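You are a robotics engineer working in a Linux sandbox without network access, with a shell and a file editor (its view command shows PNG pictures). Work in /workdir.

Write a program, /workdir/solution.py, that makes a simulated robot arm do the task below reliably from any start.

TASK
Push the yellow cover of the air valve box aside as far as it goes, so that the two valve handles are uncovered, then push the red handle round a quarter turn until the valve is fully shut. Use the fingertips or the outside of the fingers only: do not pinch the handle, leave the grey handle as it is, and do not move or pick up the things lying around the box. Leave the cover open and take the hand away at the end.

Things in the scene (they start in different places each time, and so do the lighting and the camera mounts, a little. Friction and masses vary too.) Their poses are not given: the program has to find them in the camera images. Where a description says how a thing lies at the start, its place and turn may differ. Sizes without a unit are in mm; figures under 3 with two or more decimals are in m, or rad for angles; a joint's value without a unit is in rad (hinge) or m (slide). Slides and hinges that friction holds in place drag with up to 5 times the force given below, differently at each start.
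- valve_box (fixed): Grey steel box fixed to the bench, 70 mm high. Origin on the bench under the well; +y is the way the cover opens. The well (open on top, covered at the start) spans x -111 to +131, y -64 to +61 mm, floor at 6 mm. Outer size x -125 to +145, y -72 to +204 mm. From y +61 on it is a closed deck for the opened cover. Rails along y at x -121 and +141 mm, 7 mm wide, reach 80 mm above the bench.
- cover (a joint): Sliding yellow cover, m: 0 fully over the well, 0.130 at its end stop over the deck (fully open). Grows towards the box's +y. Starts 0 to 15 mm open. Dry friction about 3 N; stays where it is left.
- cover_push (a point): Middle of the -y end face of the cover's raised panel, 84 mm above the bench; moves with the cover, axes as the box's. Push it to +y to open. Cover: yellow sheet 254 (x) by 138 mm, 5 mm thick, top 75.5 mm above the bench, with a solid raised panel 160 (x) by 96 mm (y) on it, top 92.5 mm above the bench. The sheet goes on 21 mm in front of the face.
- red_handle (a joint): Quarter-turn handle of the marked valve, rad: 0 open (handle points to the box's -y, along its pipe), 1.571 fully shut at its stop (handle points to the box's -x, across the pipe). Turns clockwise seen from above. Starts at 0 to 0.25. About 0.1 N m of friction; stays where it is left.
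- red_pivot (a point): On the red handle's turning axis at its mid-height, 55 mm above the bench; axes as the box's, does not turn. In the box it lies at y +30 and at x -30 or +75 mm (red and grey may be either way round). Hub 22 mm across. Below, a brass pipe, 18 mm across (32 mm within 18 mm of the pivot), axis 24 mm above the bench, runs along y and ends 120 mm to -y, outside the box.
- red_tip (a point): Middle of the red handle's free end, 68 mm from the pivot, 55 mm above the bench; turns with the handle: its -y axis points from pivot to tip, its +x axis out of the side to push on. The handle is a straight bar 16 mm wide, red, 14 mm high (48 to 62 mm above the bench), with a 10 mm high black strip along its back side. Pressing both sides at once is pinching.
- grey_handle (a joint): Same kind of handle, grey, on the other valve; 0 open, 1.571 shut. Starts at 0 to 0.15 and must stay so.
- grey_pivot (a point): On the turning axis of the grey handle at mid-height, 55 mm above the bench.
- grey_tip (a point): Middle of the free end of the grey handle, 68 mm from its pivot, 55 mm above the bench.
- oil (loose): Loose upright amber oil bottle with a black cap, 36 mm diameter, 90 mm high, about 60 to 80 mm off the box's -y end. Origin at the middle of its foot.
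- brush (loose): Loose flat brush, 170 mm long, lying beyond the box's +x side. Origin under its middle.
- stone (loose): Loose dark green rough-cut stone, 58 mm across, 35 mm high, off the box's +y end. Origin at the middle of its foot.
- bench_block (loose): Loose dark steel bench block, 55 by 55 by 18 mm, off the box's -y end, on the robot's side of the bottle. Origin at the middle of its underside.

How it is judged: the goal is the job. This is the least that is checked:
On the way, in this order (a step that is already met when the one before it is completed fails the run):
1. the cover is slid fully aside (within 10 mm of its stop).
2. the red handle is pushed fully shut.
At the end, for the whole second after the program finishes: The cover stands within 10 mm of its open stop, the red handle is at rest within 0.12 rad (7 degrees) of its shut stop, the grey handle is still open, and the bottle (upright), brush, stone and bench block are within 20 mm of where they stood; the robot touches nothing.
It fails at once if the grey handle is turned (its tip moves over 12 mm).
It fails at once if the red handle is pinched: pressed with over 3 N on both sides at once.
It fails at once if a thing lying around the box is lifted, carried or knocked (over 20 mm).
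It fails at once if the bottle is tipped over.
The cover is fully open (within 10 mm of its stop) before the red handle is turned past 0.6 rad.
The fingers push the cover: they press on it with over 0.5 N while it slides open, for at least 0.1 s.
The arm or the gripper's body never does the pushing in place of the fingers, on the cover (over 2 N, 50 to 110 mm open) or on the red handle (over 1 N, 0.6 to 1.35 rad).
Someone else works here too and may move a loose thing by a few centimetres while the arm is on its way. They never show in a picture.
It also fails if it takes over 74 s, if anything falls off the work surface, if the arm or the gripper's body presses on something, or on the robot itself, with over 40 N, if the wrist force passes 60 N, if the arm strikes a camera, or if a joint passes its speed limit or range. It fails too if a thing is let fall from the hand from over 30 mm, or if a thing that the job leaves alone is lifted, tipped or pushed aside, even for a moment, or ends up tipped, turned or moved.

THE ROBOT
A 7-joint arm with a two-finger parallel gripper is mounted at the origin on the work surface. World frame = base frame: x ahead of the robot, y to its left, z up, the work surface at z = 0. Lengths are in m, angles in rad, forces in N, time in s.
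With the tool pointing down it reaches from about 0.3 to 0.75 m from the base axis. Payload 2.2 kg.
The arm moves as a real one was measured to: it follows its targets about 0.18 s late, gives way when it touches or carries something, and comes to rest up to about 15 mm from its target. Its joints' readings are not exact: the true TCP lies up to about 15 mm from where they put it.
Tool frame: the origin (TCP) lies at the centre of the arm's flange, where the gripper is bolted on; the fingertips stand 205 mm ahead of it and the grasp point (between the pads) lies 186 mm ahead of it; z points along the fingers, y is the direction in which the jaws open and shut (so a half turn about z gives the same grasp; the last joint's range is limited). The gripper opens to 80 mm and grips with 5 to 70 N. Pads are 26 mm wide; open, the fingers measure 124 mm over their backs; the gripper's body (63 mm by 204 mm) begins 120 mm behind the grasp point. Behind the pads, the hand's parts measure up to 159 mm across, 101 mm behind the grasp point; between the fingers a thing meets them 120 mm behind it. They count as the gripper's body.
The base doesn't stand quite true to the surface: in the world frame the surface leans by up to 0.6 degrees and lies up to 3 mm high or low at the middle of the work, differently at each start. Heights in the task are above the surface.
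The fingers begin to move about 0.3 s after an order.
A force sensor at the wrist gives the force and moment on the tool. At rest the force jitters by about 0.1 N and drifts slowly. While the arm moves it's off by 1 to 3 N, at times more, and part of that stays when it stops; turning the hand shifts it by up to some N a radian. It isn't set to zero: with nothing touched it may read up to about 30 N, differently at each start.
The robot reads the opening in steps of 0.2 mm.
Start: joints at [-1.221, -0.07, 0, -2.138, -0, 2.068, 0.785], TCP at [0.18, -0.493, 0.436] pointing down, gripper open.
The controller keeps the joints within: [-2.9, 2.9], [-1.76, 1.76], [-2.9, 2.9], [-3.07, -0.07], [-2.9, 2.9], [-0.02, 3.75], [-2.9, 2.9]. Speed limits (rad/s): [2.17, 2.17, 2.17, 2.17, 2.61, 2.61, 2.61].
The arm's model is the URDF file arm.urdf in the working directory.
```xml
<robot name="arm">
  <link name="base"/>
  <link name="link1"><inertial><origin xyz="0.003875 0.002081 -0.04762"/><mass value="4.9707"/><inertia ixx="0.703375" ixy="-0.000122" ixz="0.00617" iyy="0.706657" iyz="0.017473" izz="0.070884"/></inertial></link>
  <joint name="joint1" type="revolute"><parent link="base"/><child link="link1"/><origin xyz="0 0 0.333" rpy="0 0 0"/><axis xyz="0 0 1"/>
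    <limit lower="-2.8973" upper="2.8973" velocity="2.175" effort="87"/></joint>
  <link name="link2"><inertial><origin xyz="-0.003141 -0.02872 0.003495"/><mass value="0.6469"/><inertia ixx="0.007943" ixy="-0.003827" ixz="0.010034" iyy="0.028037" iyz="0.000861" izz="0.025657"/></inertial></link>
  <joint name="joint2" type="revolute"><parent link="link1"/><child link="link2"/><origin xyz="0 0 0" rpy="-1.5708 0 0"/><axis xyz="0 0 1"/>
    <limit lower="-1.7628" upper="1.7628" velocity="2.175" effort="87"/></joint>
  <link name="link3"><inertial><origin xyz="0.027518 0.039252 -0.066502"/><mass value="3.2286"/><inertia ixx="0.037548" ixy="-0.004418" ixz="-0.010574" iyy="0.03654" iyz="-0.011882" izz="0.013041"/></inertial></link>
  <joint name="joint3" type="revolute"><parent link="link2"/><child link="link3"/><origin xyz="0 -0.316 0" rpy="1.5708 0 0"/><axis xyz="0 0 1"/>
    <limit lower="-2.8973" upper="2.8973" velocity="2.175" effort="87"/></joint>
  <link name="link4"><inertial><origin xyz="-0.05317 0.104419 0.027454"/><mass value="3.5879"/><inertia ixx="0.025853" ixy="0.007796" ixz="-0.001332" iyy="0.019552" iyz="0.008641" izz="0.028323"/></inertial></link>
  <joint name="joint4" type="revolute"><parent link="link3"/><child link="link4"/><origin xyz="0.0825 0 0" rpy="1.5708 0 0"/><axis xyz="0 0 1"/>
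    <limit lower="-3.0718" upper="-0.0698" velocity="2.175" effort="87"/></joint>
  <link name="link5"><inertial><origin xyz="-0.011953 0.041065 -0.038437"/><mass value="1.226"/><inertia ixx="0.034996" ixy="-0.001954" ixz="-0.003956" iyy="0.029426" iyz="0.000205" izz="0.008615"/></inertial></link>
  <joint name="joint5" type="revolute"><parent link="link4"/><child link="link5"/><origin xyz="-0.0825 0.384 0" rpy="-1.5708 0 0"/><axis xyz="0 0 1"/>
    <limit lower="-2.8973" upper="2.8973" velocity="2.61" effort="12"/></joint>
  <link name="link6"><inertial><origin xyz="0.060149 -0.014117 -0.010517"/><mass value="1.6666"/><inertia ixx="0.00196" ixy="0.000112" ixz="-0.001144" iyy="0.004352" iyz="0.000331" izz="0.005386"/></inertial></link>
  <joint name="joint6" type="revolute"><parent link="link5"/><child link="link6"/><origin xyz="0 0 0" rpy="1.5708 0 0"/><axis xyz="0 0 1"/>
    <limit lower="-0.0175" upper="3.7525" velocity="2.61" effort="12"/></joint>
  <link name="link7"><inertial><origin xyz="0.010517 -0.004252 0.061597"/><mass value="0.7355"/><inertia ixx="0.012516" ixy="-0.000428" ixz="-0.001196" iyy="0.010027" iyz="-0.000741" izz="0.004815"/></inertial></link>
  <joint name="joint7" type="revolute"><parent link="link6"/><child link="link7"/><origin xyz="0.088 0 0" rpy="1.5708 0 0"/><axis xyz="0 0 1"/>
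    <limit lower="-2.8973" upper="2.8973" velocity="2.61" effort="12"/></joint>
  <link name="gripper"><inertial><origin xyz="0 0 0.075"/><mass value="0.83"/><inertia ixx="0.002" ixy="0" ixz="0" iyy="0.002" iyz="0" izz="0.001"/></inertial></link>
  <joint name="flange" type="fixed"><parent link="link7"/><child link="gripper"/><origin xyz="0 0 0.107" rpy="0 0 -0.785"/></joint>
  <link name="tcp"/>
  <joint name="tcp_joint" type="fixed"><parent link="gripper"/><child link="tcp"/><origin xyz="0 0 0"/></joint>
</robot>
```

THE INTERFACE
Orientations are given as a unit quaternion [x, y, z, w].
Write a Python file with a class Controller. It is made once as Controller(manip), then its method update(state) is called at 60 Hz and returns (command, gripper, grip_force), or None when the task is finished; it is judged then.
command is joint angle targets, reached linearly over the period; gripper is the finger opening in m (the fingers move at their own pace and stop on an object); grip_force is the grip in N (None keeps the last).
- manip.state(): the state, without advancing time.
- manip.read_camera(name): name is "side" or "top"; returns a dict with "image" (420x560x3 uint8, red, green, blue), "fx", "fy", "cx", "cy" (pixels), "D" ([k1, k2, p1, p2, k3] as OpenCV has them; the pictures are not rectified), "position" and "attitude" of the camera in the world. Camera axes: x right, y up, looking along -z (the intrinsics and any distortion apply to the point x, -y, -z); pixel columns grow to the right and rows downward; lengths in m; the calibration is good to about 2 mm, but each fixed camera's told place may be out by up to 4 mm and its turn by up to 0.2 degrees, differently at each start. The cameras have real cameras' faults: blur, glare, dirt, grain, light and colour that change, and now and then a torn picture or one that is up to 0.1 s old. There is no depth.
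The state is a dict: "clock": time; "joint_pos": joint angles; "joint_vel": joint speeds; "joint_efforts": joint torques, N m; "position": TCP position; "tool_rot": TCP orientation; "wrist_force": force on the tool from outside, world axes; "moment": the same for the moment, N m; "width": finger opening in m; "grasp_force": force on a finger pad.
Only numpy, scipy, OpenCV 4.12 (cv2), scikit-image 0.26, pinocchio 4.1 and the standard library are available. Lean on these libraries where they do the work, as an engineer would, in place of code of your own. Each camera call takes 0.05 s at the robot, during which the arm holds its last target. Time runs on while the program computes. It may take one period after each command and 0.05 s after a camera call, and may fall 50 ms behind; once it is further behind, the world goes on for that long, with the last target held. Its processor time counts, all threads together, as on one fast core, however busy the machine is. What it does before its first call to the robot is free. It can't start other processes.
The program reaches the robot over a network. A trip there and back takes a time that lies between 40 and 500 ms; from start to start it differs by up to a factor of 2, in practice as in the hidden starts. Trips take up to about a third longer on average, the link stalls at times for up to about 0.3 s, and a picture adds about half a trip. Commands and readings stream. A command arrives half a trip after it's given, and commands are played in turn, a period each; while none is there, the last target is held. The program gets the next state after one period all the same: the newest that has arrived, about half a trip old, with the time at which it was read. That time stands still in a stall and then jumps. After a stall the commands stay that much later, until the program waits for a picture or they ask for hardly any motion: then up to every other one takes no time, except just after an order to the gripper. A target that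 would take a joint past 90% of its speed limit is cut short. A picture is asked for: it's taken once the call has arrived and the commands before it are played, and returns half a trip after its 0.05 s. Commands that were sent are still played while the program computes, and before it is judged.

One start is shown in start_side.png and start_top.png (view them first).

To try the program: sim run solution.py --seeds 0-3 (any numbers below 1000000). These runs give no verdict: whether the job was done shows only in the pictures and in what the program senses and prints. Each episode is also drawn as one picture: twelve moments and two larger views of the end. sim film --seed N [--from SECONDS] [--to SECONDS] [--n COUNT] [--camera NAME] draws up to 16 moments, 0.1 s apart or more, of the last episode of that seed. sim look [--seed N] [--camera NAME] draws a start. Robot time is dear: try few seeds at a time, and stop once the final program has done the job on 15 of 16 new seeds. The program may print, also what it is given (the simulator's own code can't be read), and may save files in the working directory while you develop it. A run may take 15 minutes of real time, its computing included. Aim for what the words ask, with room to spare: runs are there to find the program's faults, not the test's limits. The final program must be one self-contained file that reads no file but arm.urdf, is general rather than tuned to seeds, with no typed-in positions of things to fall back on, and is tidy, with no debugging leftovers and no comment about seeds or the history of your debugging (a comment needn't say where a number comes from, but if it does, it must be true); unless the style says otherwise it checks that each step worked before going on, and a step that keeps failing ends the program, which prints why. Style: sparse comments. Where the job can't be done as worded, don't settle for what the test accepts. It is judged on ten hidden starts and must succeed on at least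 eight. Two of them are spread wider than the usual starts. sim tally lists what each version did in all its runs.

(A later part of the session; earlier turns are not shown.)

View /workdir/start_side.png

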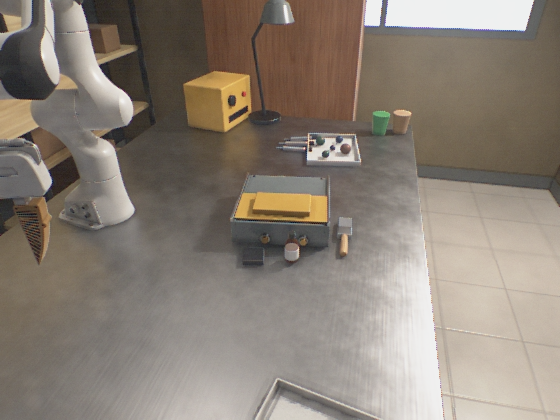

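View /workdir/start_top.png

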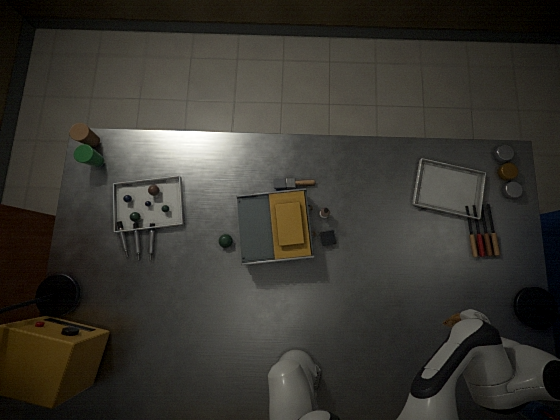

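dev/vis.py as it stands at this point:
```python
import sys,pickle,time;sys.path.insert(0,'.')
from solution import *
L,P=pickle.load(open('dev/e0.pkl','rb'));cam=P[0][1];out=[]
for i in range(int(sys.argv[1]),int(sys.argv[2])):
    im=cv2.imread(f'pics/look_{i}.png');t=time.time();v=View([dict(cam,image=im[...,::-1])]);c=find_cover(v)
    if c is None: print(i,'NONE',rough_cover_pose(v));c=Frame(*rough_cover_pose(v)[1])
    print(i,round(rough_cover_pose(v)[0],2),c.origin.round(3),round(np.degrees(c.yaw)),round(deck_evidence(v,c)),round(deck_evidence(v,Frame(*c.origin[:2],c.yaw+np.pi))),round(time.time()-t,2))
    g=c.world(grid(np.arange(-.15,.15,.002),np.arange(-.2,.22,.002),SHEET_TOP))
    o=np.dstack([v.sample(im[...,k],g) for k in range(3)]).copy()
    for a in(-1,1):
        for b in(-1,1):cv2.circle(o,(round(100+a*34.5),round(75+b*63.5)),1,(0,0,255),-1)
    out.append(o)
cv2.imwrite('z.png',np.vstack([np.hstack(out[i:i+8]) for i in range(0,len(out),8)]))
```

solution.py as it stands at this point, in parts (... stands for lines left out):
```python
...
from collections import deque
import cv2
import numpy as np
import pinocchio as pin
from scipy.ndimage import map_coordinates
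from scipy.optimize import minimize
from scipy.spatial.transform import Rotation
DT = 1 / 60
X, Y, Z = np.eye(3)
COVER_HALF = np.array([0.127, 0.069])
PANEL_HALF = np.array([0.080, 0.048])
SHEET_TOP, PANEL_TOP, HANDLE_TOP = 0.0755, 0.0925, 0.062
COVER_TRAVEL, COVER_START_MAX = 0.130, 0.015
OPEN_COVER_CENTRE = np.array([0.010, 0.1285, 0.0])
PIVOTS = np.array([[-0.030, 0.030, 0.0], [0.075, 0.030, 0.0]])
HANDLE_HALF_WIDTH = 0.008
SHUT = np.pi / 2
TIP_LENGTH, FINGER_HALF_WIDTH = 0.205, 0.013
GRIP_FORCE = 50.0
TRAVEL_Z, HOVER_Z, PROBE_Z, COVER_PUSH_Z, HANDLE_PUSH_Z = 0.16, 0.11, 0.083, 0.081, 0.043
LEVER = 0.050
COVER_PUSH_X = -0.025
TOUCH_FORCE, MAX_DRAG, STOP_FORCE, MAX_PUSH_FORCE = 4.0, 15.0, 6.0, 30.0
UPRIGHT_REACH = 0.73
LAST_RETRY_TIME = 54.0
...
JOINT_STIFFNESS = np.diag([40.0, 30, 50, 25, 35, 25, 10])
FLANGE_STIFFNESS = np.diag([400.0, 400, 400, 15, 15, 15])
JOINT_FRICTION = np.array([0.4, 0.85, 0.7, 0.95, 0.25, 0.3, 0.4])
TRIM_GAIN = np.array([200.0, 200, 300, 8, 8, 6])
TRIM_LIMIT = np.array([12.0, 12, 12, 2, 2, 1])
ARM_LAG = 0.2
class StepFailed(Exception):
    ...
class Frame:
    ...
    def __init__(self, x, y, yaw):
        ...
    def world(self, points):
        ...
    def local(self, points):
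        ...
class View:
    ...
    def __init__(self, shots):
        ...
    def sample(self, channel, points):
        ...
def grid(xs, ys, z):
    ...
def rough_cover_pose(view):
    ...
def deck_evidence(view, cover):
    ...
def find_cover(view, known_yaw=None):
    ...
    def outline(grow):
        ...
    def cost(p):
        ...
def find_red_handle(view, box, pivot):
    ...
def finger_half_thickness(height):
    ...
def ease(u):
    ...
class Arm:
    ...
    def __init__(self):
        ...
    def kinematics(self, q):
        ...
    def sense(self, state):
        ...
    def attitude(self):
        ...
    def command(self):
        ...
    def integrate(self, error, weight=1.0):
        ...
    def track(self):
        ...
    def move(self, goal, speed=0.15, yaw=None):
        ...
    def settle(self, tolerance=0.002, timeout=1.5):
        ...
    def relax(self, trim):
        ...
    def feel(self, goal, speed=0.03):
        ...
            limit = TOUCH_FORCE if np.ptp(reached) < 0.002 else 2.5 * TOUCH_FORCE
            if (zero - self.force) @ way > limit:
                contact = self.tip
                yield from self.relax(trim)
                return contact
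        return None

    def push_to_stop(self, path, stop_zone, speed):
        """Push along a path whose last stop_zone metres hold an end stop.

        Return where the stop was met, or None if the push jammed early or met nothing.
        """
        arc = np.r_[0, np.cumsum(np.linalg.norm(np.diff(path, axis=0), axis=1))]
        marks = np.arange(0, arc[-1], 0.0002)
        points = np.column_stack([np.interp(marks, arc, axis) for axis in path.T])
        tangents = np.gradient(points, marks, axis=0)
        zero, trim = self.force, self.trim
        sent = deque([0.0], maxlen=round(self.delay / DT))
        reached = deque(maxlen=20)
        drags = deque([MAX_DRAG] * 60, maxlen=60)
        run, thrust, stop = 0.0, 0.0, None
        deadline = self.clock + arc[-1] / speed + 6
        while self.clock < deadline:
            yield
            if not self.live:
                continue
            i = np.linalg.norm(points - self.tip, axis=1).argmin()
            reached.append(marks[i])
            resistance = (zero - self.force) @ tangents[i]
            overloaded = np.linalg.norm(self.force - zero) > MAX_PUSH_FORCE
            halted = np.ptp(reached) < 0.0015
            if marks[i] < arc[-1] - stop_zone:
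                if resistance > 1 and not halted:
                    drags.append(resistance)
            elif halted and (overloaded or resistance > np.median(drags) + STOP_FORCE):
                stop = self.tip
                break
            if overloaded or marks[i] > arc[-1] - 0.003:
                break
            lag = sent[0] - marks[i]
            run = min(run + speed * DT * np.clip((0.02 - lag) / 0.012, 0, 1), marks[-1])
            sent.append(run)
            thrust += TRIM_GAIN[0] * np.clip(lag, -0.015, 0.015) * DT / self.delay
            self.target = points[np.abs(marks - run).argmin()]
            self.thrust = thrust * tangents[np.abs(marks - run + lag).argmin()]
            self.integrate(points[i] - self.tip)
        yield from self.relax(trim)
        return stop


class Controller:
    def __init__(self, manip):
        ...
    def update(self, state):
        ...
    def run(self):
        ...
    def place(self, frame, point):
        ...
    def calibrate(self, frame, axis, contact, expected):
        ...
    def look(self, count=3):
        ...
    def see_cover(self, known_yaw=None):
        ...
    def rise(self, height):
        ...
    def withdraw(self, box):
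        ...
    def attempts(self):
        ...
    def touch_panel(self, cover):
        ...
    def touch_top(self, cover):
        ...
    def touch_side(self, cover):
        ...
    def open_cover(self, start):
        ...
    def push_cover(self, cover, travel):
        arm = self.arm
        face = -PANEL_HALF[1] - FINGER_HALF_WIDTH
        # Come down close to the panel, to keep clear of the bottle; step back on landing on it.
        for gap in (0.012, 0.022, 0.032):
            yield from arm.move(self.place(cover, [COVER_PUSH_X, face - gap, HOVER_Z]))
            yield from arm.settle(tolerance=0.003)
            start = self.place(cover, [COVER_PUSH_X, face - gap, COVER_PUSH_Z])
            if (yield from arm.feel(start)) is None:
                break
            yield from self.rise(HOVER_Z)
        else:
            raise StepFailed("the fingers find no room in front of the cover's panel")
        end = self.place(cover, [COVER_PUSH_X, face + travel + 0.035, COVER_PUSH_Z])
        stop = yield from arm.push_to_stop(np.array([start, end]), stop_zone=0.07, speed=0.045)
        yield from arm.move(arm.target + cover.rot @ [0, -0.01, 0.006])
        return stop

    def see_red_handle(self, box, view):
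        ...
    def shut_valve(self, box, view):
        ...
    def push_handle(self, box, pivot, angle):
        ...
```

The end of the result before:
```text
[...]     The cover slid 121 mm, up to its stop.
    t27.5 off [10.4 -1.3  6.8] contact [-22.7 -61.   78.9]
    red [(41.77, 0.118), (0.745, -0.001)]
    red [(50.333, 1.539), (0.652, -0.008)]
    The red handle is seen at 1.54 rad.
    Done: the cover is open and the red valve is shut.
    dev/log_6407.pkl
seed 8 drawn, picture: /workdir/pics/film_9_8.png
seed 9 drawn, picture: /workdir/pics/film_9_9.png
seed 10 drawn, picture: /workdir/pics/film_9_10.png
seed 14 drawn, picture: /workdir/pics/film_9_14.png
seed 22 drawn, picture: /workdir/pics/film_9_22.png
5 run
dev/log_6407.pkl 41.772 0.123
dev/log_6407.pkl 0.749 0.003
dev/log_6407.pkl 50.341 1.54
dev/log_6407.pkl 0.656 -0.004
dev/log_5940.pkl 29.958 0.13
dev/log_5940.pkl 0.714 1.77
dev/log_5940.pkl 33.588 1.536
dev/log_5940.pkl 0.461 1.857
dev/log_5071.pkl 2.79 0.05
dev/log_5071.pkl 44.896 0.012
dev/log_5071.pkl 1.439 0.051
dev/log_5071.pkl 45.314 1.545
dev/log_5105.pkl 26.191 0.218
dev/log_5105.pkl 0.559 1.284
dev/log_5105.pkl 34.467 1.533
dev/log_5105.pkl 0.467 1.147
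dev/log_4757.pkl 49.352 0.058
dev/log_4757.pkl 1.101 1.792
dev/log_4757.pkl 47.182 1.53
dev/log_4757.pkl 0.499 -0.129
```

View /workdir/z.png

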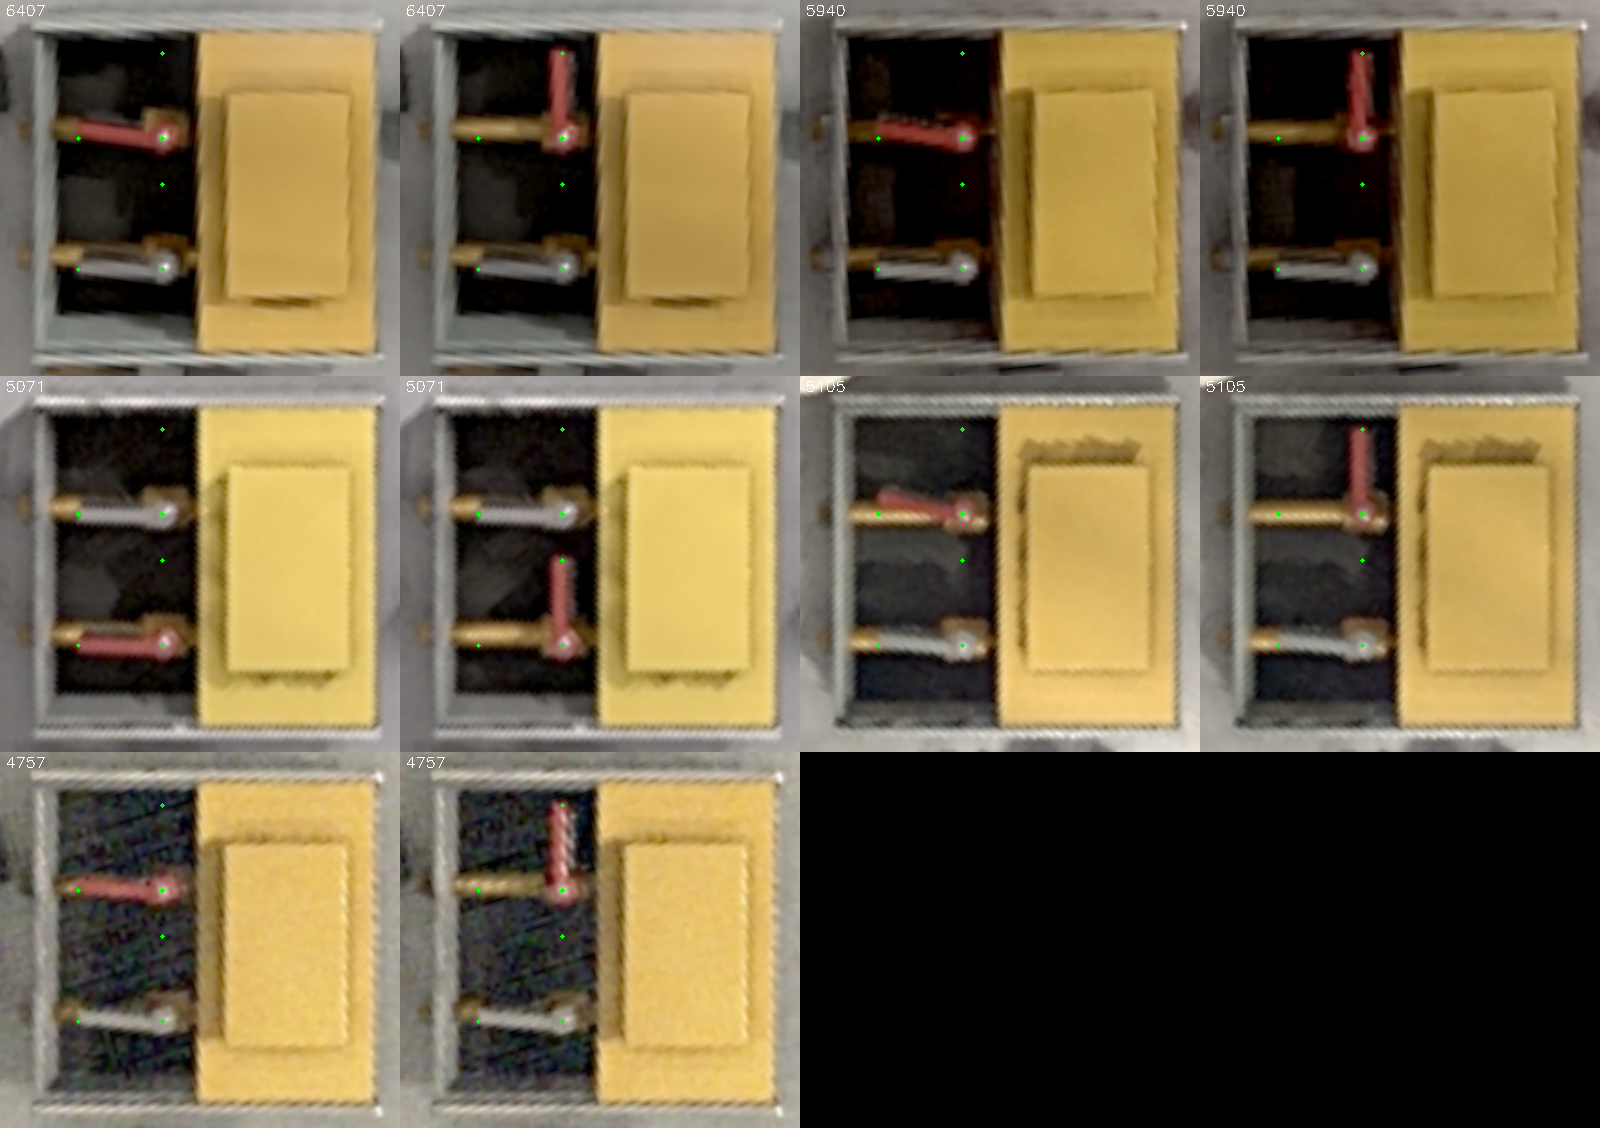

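```bash
cd /workdir; cat > dev/marg.py <<'E'
import sys,pickle,itertools;sys.path.insert(0,'.')
from solution import *
np.set_printoptions(precision=0,suppress=True,linewidth=200)
for fn in sys.argv[1:]:
    L,S,C=pickle.load(open(fn,'rb'));c=Frame(*C[-1]);b=Frame(*c.world(-OPEN_COVER_CENTRE)[:2],c.yaw);off=L[-1]['off'];print(fn)
    for k,g in itertools.groupby(L,lambda l:'feel' if 'feel' in l['n'] else 'push' if 'push_to_stop' in l['n'] else ''):
        g=list(g)
        if not k: continue
        P=b.local(np.array([l['tip'] for l in g])-off)*1000;F=(np.array([l['f'] for l in g])-g[0]['f'])@b.rot
        print(f"  {k} {g[0]['t']:.1f}-{g[-1]['t']:.1f}",P[0],P[-1],'z',P[:,2].min().round(1),P[:,2].max().round(1),'F',np.abs(F).max(0))
E
python3 dev/marg.py $(ls -t dev/log*|head -5); sim tally; n=$(ls pics/look_*|wc -l); for s in $(seq 25 64); do sim look --seed $s --camera top; done | sed -n '1p;$p'; python3 dev/vis.py $((n+1)) $((n+41))
```

View /workdir/pics/film_9_14.png

```text
dev/log_6407.pkl
  feel 5.0-7.0 [  1.  13. 121.] [-0.  9. 92.] z 92.2 121.5 F [3. 1. 9.]
  feel 10.8-13.0 [-112.    9.   82.] [-75.   6.  84.] z 81.6 84.9 F [8. 1. 3.]
  feel 16.1-17.5 [-15. -67. 110.] [-16. -65.  83.] z 83.2 109.7 F [1. 1. 1.]
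  push 17.6-22.9 [-16. -65.  82.] [-13.  68.  79.] z 78.8 81.6 F [ 4. 25.  5.]
  feel 30.9-33.0 [ -6. -31.  91.] [ -7. -31.  45.] z 45.1 90.9 F [1. 1. 1.]
  push 33.0-37.2 [ -7. -31.  45.] [-70.   7.  40.] z 39.8 46.7 F [ 5. 16.  5.]
dev/log_5940.pkl
  feel 4.5-6.3 [ -1.   5. 119.] [-1.  0. 92.] z 92.1 120.8 F [ 3.  1. 12.]
  feel 10.5-12.9 [-110.    1.   80.] [-75.  -1.  84.] z 79.7 89.3 F [8. 0. 4.]
  feel 16.2-17.5 [-16. -75. 108.] [-15. -73.  83.] z 83.5 108.0 F [0. 1. 1.]
  push 17.6-22.6 [-15. -73.  83.] [-17.  68.  81.] z 80.0 82.8 F [ 5. 24.  2.]
  feel 29.9-31.9 [ -7. -31.  91.] [ -8. -32.  45.] z 45.0 91.1 F [1. 1. 1.]
  push 31.9-35.8 [ -8. -32.  45.] [-69.   8.  43.] z 41.3 44.7 F [ 3. 14.  3.]
dev/log_5071.pkl
  feel 4.2-6.3 [ -4.  12. 119.] [-1.  9. 92.] z 92.2 119.8 F [ 3.  1. 11.]
  feel 9.9-12.1 [-113.    8.   82.] [-76.   9.  83.] z 82.3 84.6 F [8. 2. 4.]
  feel 14.1-15.5 [-16. -63. 112.] [-15. -65.  83.] z 83.1 111.7 F [1. 1. 1.]
  push 15.5-19.8 [-15. -65.  83.] [-17.  68.  81.] z 79.8 82.6 F [ 2. 19.  2.]
  feel 26.4-28.5 [103. -29.  92.] [103. -30.  45.] z 45.4 91.6 F [1. 1. 1.]
  push 28.5-33.4 [103. -30.  45.] [33.  8. 41.] z 39.8 47.5 F [ 8. 18.  7.]
dev/log_5105.pkl
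  feel 4.9-6.7 [  4.  13. 121.] [ 5.  8. 92.] z 92.1 121.3 F [ 3.  2. 12.]
  feel 10.0-12.0 [-107.   10.   82.] [-76.   6.  84.] z 82.0 84.4 F [9. 2. 4.]
  feel 13.9-15.2 [-16. -65. 111.] [-15. -65.  83.] z 83.0 110.8 F [1. 1. 1.]
  push 15.2-20.5 [-15. -65.  83.] [-13.  68.  79.] z 78.4 82.6 F [ 3. 28.  9.]
  feel 26.6-28.6 [-11. -33.  93.] [-12. -33.  45.] z 45.4 93.1 F [1. 1. 1.]
  push 28.7-32.8 [-12. -33.  45.] [-72.   7.  37.] z 35.8 47.3 F [ 6. 18.  7.]
dev/log_4757.pkl
  feel 4.1-5.9 [  3.   9. 120.] [ 5.  5. 92.] z 92.2 120.7 F [ 4.  1. 12.]
  feel 9.1-11.0 [-107.    5.   82.] [-76.   3.  84.] z 82.5 84.8 F [9. 1. 5.]
  feel 13.0-14.3 [-16. -69. 112.] [-15. -70.  83.] z 83.0 112.3 F [1. 1. 0.]
  push 14.3-18.7 [-15. -70.  83.] [-14.  68.  80.] z 78.7 82.5 F [ 1. 22.  4.]
  feel 24.9-26.9 [ -4. -32.  92.] [ -4. -31.  46.] z 45.6 91.7 F [1. 1. 2.]
  push 27.0-31.9 [ -4. -31.  44.] [-74.   8.  36.] z 35.1 48.7 F [ 9. 21.  9.]
version 1, dev/exp0.py: 1 runs, on seeds 0; peak wrist force 1 N, highest fall 0 mm, largest shift of a thing to be left alone 0 mm
version 2, dev/try.py: 1 runs, on seeds 0; peak wrist force 28 N, highest fall 0 mm, largest shift of a thing to be left alone 0 mm
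version 3, dev/try.py: 2 runs, on seeds 0-1; peak wrist force 28 N, highest fall 0 mm, largest shift of a thing to be left alone 0 mm
version 4, dev/try.py: 5 runs, on seeds 8-10,14,22; peak wrist force 30 N, highest fall 0 mm, largest shift of a thing to be left alone 0 mm
The program as it stands hasn't run.
picture: /workdir/pics/look_37.png
picture: /workdir/pics/look_76.png
37 0.96 [ 0.44  -0.234  0.   ] -28 205 11 0.08
38 0.96 [ 0.63  -0.038  0.   ] 24 221 18 0.07
39 0.96 [ 0.577 -0.166  0.   ] -10 190 14 0.06
40 0.96 [ 0.503 -0.009  0.   ] 3 114 22 0.07
41 0.97 [0.557 0.029 0.   ] -9 178 20 0.07
42 0.97 [ 0.482 -0.116  0.   ] -19 156 18 0.07
43 0.96 [ 0.566 -0.104  0.   ] 11 161 9 0.06
44 0.96 [ 0.631 -0.044  0.   ] 18 148 3 0.07
45 0.97 [ 0.608 -0.013  0.   ] 4 161 38 0.07
46 0.96 [ 0.493 -0.018  0.   ] 3 211 12 0.07
47 0.96 [ 0.476 -0.039  0.   ] 36 298 13 0.06
48 0.96 [ 0.648 -0.105  0.   ] -12 194 51 0.07
49 0.96 [ 0.506 -0.093  0.   ] 7 332 39 0.07
50 0.96 [ 0.507 -0.121  0.   ] 23 199 6 0.06
51 0.86 [ 0.482 -0.045  0.   ] 17 178 4 0.07
52 0.96 [ 0.486 -0.084  0.   ] -33 533 18 0.07
53 0.96 [0.491 0.008 0.   ] 7 252 17 0.06
54 0.96 [ 0.554 -0.116  0.   ] -19 212 16 0.07
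55 0.97 [ 0.568 -0.239  0.   ] -5 216 50 0.06
56 0.96 [ 0.504 -0.174  0.   ] 31 224 8 0.07
57 0.97 [0.582 0.037 0.   ] 15 260 32 0.07
58 0.96 [ 0.589 -0.082  0.   ] -12 120 32 0.07
59 0.95 [0.602 0.01  0.   ] 8 111 25 0.06
60 0.97 [ 0.538 -0.15   0.   ] -1 138 38 0.07
61 0.96 [ 0.638 -0.055  0.   ] 23 270 9 0.07
62 0.97 [ 0.604 -0.085  0.   ] -9 118 25 0.06
63 0.97 [ 0.52  -0.141  0.   ] -35 268 11 0.06
64 0.97 [ 0.536 -0.006  0.   ] -9 126 17 0.06
65 0.98 [ 0.621 -0.109  0.   ] 20 313 7 0.06
66 0.98 [0.574 0.053 0.   ] 1 251 49 0.06
67 0.96 [0.546 0.042 0.   ] -18 180 9 0.06
68 0.96 [ 0.498 -0.129  0.   ] 22 348 8 0.06
69 0.97 [ 0.513 -0.049  0.   ] 4 187 4 0.06
70 0.96 [ 0.475 -0.003  0.   ] -11 264 6 0.06
71 0.96 [0.626 0.085 0.   ] -4 158 27 0.06
72 0.96 [ 0.486 -0.099  0.   ] -1 140 7 0.06
73 0.97 [0.485 0.02  0.   ] -6 84 8 0.07
74 0.97 [0.512 0.084 0.   ] 13 207 19 0.06
75 0.97 [0.598 0.053 0.   ] -15 593 69 0.05
76 0.96 [ 0.601 -0.014  0.   ] 16 318 29 0.05
```

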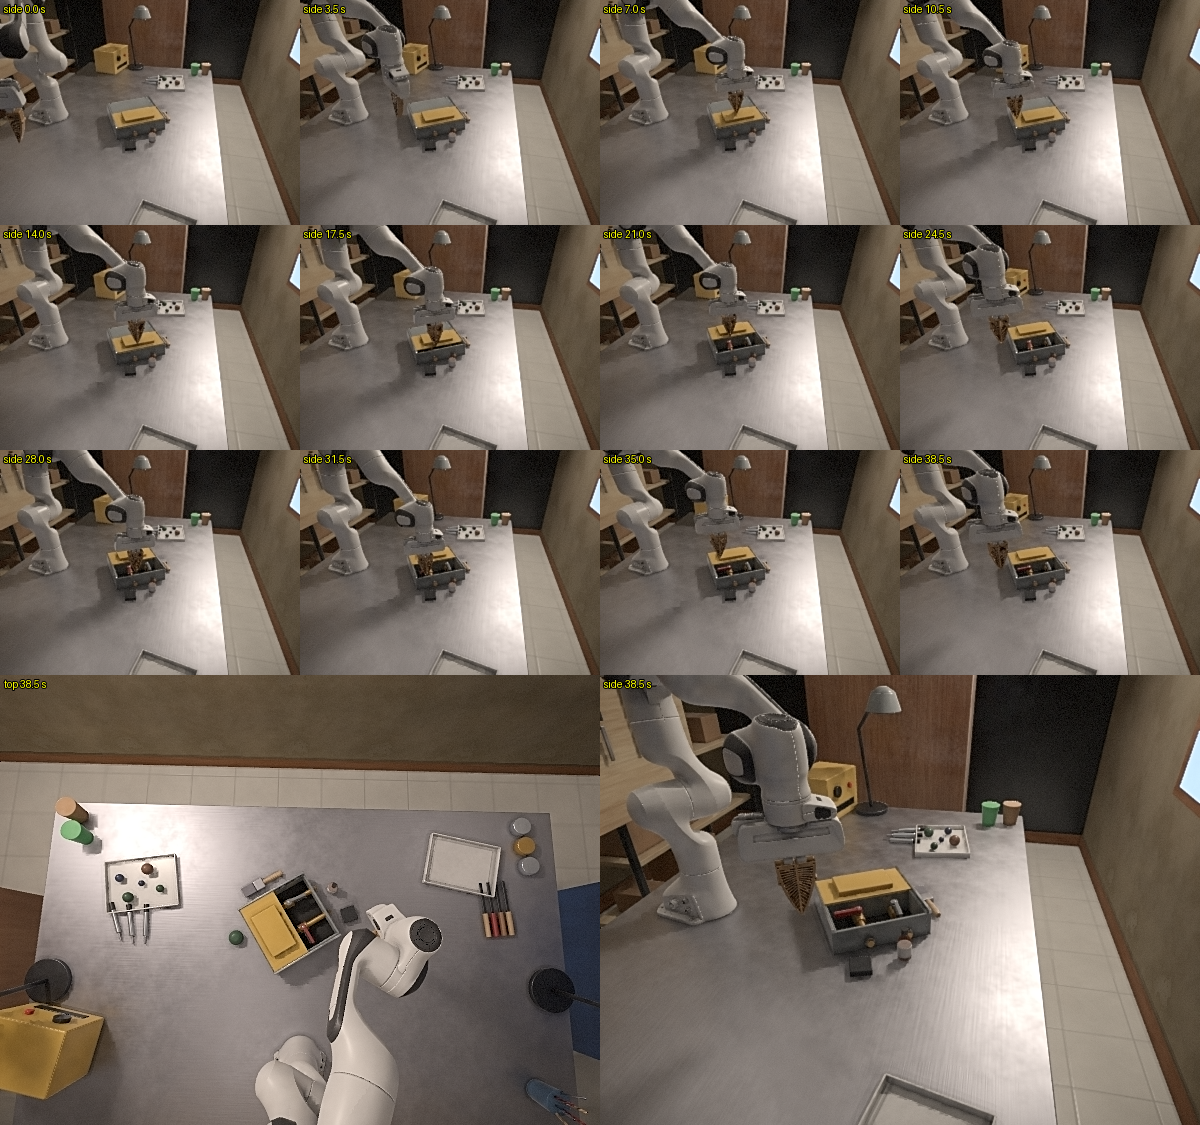

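```bash
cd /workdir; python3 dev/vis.py 37 77 >/dev/null; sed -n '140,500p' solution.py
```

View /workdir/z.png

```text
    x, y, yaw = minimize(cost, pose, method="Nelder-Mead",
                         options={"initial_simplex": simplex, "fatol": 0.01}).x
    both_ways = Frame(x, y, yaw), Frame(x, y, yaw - np.copysign(np.pi, yaw))
    if known_yaw is None:
        return max(both_ways, key=lambda cover: deck_evidence(view, cover))
    return max(both_ways, key=lambda cover: np.cos(cover.yaw - known_yaw))


def find_red_handle(view, box, pivot):
    """How much red bar there is at this pivot, and its angle."""
    angles = np.arange(-0.3, SHUT + 0.3, 0.01)
    along = -np.arange(0.024, 0.065, 0.003)
    bar = grid(np.linspace(-0.005, 0.008, 5), along, HANDLE_TOP)  # Leaves out the black strip.
    points = np.array([Frame(*pivot[:2], -angle).world(bar) for angle in angles])
    redness = view.sample(view.red, box.world(points)).mean(axis=(1, 2))
    redness -= np.median(redness)
    near = np.abs(angles - angles[redness.argmax()]) < 0.3
    weights = near * np.maximum(redness - redness.max() / 2, 1e-9)
    return redness.max(), np.average(angles, weights=weights)


def finger_half_thickness(height):
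    """Half the closed fingers' wedge, at a height above the tips."""
    return 0.002 + 0.45 * height


def ease(u):
    return u * u * (3 - 2 * u)


class Arm:
    """Fingertip motions, as generators that yield once per control period."""

    def __init__(self):
        self.model = pin.buildModelFromUrdf("arm.urdf")
        self.data = self.model.createData()
        self.flange = self.model.getFrameId("tcp")
        self.q = None
        self.delay = 2 * ARM_LAG
        self.trim = np.zeros(6)
        self.thrust = np.zeros(3)
        self.slip = np.zeros(7)
        self.forces = deque(maxlen=6)
        self.clock, self.stale = -1.0, 0

    def kinematics(self, q):
        """Fingertip place, tool rotation and the Jacobians of flange and fingertip."""
        flange = pin.computeFrameJacobian(self.model, self.data, q, self.flange,
                                          pin.LOCAL_WORLD_ALIGNED)
        pose = pin.updateFramePlacement(self.model, self.data, self.flange)
        reach = TIP_LENGTH * pose.rotation[:, 2]
        tip = np.vstack([flange[:3] - pin.skew(reach) @ flange[3:], flange[3:]])
        return pose.translation + reach, pose.rotation.copy(), flange, tip

    def sense(self, state):
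        q = np.array(state["joint_pos"], dtype=float)
        self.tip, self.rot = self.kinematics(q)[:2]
        self.forces.append(np.array(state["wrist_force"]))
        self.force = np.mean(self.forces, axis=0)
        self.stale = self.stale + 1 if state["clock"] == self.clock else 0
        self.live = self.stale < 3
        self.clock = state["clock"]
        if self.q is None:
            self.q = q
            self.target = self.tip.copy()
            self.yaw = np.arctan2(self.rot[1, 0], self.rot[0, 0])
            self.past = deque([self.target] * 90, maxlen=90)

    def attitude(self):
        """Fingers straight down, or leaning outwards where the arm would be overstretched."""
        radius = np.linalg.norm(self.target[:2])
        lean = 3 * max(radius - UPRIGHT_REACH, 0) * np.cross(self.target, Z) / radius
        return pin.exp3(lean) @ pin.utils.rotate("z", self.yaw) * [1, -1, -1]

    def command(self):
        """Joint targets: inverse kinematics, plus the lead that friction and load call for."""
        before = self.q.copy()
        free = [0, 1, 3, 4, 5, 6]
        for _ in range(2):
            tip, rot, flange_jac, tip_jac = self.kinematics(self.q)
            error = np.r_[self.target - tip, pin.log3(self.attitude() @ rot.T)]
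            jac = tip_jac[:, free]
            self.q[free] += np.linalg.solve(jac.T @ jac + 1e-4 * np.eye(6), jac.T @ error)
        low, high = self.model.lowerPositionLimit + 0.05, self.model.upperPositionLimit - 0.05
        self.q = np.clip(self.q, low, high)
        self.past.append(self.target)
        self.slip = np.clip(self.slip + (self.q - before) / 0.002, -1, 1)
        wrench = self.trim + np.r_[self.thrust, 0, 0, 0]
        torque = JOINT_FRICTION * self.slip + tip_jac.T @ wrench
        stiffness = JOINT_STIFFNESS + flange_jac.T @ FLANGE_STIFFNESS @ flange_jac
        return np.clip(self.q + np.linalg.solve(stiffness, torque), low, high)

    def integrate(self, error, weight=1.0):
        if self.live:
            twist = np.r_[np.clip(error, -0.015, 0.015), pin.log3(self.attitude() @ self.rot.T)]
            step = weight * TRIM_GAIN * twist * DT / self.delay
            self.trim = np.clip(self.trim + step, -TRIM_LIMIT, TRIM_LIMIT)

    def track(self):
        """Trim out the tracking error, except in fast motion, where it is mostly timing."""
        lag = round(self.delay / DT)
        speed = np.linalg.norm(self.target - self.past[-lag - 10]) / ((lag + 10) * DT)
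        self.integrate(self.past[-lag] - self.tip, 1 / (1 + (speed / 0.04) ** 2))

    def move(self, goal, speed=0.15, yaw=None):
        start, start_yaw = self.target, self.yaw
        turn = 0.0 if yaw is None else yaw - start_yaw
        duration = 0.3 + max(np.linalg.norm(goal - start) / speed, abs(turn) / 1.1)
        for u in ease(np.linspace(0, 1, round(duration / DT))):
            self.target, self.yaw = start + u * (goal - start), start_yaw + u * turn
            self.track()
            yield

    def settle(self, tolerance=0.002, timeout=1.5):
        for tick in range(round((self.delay + timeout) / DT)):
            if tick * DT > self.delay and np.linalg.norm(self.target - self.tip) < tolerance:
                return
            self.track()
            yield
        if np.linalg.norm(self.target - self.tip) > 0.012:
            raise StepFailed("the arm does not reach its target")

    def relax(self, trim):
        """Take the load off a contact, leaving the fingertips where they are."""
        here, start, loaded, thrust = self.tip, self.target, self.trim, self.thrust
        for u in ease(np.linspace(0, 1, 20)):
            self.target = start + u * (here - start)
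            self.trim, self.thrust = loaded + u * (trim - loaded), (1 - u) * thrust
            yield
        self.past.extend([here] * len(self.past))

    def feel(self, goal, speed=0.03):
        """Move towards the goal. Return where something was touched, or None."""
        start, zero, trim = self.target, self.force, self.trim
        length = np.linalg.norm(goal - start)
        way = (goal - start) / length
        run, reached = 0.0, deque([0.0], maxlen=10)
        while reached[-1] < length - 0.002 and run < length + speed * (self.delay + 1.5):
            yield
            if not self.live:
                continue
            run += speed * DT
            self.target = start + min(run, length) * way
            self.track()
            reached.append((self.tip - start) @ way)
            # The force reading wanders in motion: a light touch must also halt the fingers.
            limit = TOUCH_FORCE if np.ptp(reached) < 0.002 else 2.5 * TOUCH_FORCE
            if (zero - self.force) @ way > limit:
                contact = self.tip
                yield from self.relax(trim)
                return contact
        return None

    def push_to_stop(self, path, stop_zone, speed):
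        """Push along a path whose last stop_zone metres hold an end stop.

        Return where the stop was met, or None if the push jammed early or met nothing.
        """
        arc = np.r_[0, np.cumsum(np.linalg.norm(np.diff(path, axis=0), axis=1))]
        marks = np.arange(0, arc[-1], 0.0002)
        points = np.column_stack([np.interp(marks, arc, axis) for axis in path.T])
        tangents = np.gradient(points, marks, axis=0)
        zero, trim = self.force, self.trim
        sent = deque([0.0], maxlen=round(self.delay / DT))
        reached = deque(maxlen=20)
        drags = deque([MAX_DRAG] * 60, maxlen=60)
        run, thrust, stop = 0.0, 0.0, None
        deadline = self.clock + arc[-1] / speed + 6
        while self.clock < deadline:
            yield
            if not self.live:
                continue
            i = np.linalg.norm(points - self.tip, axis=1).argmin()
            reached.append(marks[i])
            resistance = (zero - self.force) @ tangents[i]
            overloaded = np.linalg.norm(self.force - zero) > MAX_PUSH_FORCE
            halted = np.ptp(reached) < 0.0015
            if marks[i] < arc[-1] - stop_zone:
                if resistance > 1 and not halted:
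                    drags.append(resistance)
            elif halted and (overloaded or resistance > np.median(drags) + STOP_FORCE):
                stop = self.tip
                break
            if overloaded or marks[i] > arc[-1] - 0.003:
                break
            lag = sent[0] - marks[i]
            run = min(run + speed * DT * np.clip((0.02 - lag) / 0.012, 0, 1), marks[-1])
            sent.append(run)
            thrust += TRIM_GAIN[0] * np.clip(lag, -0.015, 0.015) * DT / self.delay
            self.target = points[np.abs(marks - run).argmin()]
            self.thrust = thrust * tangents[np.abs(marks - run + lag).argmin()]
            self.integrate(points[i] - self.tip)
        yield from self.relax(trim)
        return stop


class Controller:
    def __init__(self, manip):
        cv2.setNumThreads(1)
        self.manip = manip
        self.arm = Arm()
        self.offset = np.zeros(3)  # The arm's reading of a place minus the camera's.
        self.job = self.run()

    def update(self, state):
        self.width = state["width"]
        self.arm.sense(state)
        try:
            next(self.job)
        except StopIteration:
            return None
        return self.arm.command(), 0.0, GRIP_FORCE

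    def run(self):
        try:
            cover, _ = yield from self.see_cover()
            yield from self.touch_panel(cover)
            box, view = yield from self.open_cover(cover)
            yield from self.shut_valve(box, view)
            print("Done: the cover is open and the red valve is shut.")
        except StepFailed as failure:
            print(f"Giving up: {failure}.")
            yield from self.rise(TRAVEL_Z)

    def place(self, frame, point):
        return frame.world(point) + self.offset

    def calibrate(self, frame, axis, contact, expected):
        """Correct the offset from a contact whose coordinate along the axis is known."""
        error = frame.local(contact - self.offset) @ axis - expected
        if abs(error) > 0.03:
            raise StepFailed("touch and camera disagree on where the cover is")
        self.offset = self.offset + error * frame.rot @ axis

    def look(self, count=3):
        before = self.arm.clock
        shots = [self.manip.read_camera("top") for _ in range(count)]
        yield
        # A picture takes 0.05 s and about one and a half network trips.
        trip = ((self.arm.clock - before) / count - 0.05) / 1.5
        self.arm.delay = ARM_LAG + np.clip(trip, 0.04, 0.6)
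        return View(shots)

    def see_cover(self, known_yaw=None):
        for _ in range(3):
            view = yield from self.look()
            cover = find_cover(view, known_yaw)
            if cover is not None:
                return cover, view
        raise StepFailed("the cover is not to be seen")

    def rise(self, height):
        lift = max(height + self.offset[2] - self.arm.target[2], 0)
        yield from self.arm.move(self.arm.target + lift * Z)

    def withdraw(self, box):
        """Lift the hand and swing it out of the top camera's view of the box."""
        yield from self.rise(TRAVEL_Z)
        bearing = min(np.arctan2(box.origin[1], box.origin[0]), 0.15) - 0.5
        aside = Frame(0, 0, bearing).world([0.48, 0, TRAVEL_Z + 0.04])
        yield from self.arm.move(aside, speed=0.3)
        yield from self.arm.settle(tolerance=0.02)

    def attempts(self):
        """Up to three tries, while there is time for another."""
        for attempt in range(3):
            yield attempt
            if self.arm.clock > LAST_RETRY_TIME:
                return

    def touch_panel(self, cover):
        """Find the offset in height and across the box from the panel's top and side."""
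        for _ in self.attempts():
            try:
                yield from self.touch_top(cover)
                yield from self.touch_side(cover)
                return
            except StepFailed as failure:
                print(f"Touching the cover failed: {failure}.")
                self.offset = np.zeros(3)
                yield from self.rise(TRAVEL_Z)
        raise StepFailed("the cover cannot be located by touch")

    def touch_top(self, cover):
        arm = self.arm
        above = self.place(cover, (PANEL_TOP + 0.035) * Z)
        yield from arm.move(above, speed=0.3, yaw=cover.yaw + np.pi / 2)
        yield from arm.settle(tolerance=0.005)
        if self.width > 0.004:
            raise StepFailed("the fingers did not close")
        contact = yield from arm.feel(above - 0.07 * Z)
        if contact is None:
            raise StepFailed("the top of the cover was not felt")
        self.calibrate(cover, Z, contact, PANEL_TOP)

    def touch_side(self, cover):
        arm = self.arm
        side = -1 if np.linalg.norm(cover.origin) > 0.47 else 1  # Whichever is in easier reach.
        beside = side * (PANEL_HALF[0] + 0.03)
        yield from self.rise(HOVER_Z)
        yield from arm.move(self.place(cover, [beside, 0, HOVER_Z]))
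        yield from arm.move(self.place(cover, [beside, 0, PROBE_Z]), speed=0.05)
        yield from arm.settle()
        contact = yield from arm.feel(self.place(cover, [beside - side * 0.065, 0, PROBE_Z]))
        if contact is None:
            raise StepFailed("the side of the cover's panel was not felt")
        depth = PANEL_TOP + self.offset[2] - contact[2]
        self.calibrate(cover, X, contact, side * (PANEL_HALF[0] + finger_half_thickness(depth)))
        yield from arm.move(arm.target + cover.rot @ [side * 0.005, 0, HOVER_Z - PROBE_Z])

    def open_cover(self, start):
        cover = start
        for _ in self.attempts():
            opened = start.local(cover.origin)[1]
            stop = yield from self.push_cover(cover, COVER_TRAVEL - opened)
            yield from self.withdraw(start)
            cover, view = yield from self.see_cover(start.yaw)
            opened = start.local(cover.origin)[1]
            if stop is not None and opened > COVER_TRAVEL - COVER_START_MAX - 0.005:
                print(f"The cover slid {1000 * opened:.0f} mm, up to its stop.")
                self.calibrate(cover, Y, stop, -PANEL_HALF[1] - FINGER_HALF_WIDTH)
                return Frame(*cover.world(-OPEN_COVER_CENTRE)[:2], cover.yaw), view
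        raise StepFailed("the cover does not open up to its stop")

    def push_cover(self, cover, travel):
        arm = self.arm
        face = -PANEL_HALF[1] - FINGER_HALF_WIDTH
        # Come down close to the panel, to keep clear of the bottle; step back on landing on it.
        for gap in (0.012, 0.022, 0.032):
            yield from arm.move(self.place(cover, [COVER_PUSH_X, face - gap, HOVER_Z]))
            yield from arm.settle(tolerance=0.003)
            start = self.place(cover, [COVER_PUSH_X, face - gap, COVER_PUSH_Z])
            if (yield from arm.feel(start)) is None:
                break
            yield from self.rise(HOVER_Z)
        else:
            raise StepFailed("the fingers find no room in front of the cover's panel")
        end = self.place(cover, [COVER_PUSH_X, face + travel + 0.035, COVER_PUSH_Z])
        stop = yield from arm.push_to_stop(np.array([start, end]), stop_zone=0.07, speed=0.045)
        yield from arm.move(arm.target + cover.rot @ [0, -0.01, 0.006])
        return stop

    def see_red_handle(self, box, view):
        for _ in range(3):
            redness, angles = np.transpose([find_red_handle(view, box, p) for p in PIVOTS])
            if redness.max() > max(5, 2 * redness.min()):
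                return PIVOTS[redness.argmax()], angles[redness.argmax()]
            view = yield from self.look()
        raise StepFailed("the red handle is not to be seen")

    def shut_valve(self, box, view):
        pivot, angle = yield from self.see_red_handle(box, view)
        for _ in self.attempts():
            stop = yield from self.push_handle(box, pivot, angle)
            yield from self.withdraw(box)
            _, angle = yield from self.see_red_handle(box, (yield from self.look()))
            print(f"The red handle is seen at {angle:.2f} rad.")
            if stop is not None and angle > SHUT - 0.09:
                return
        raise StepFailed("the red handle does not turn up to its stop")
```

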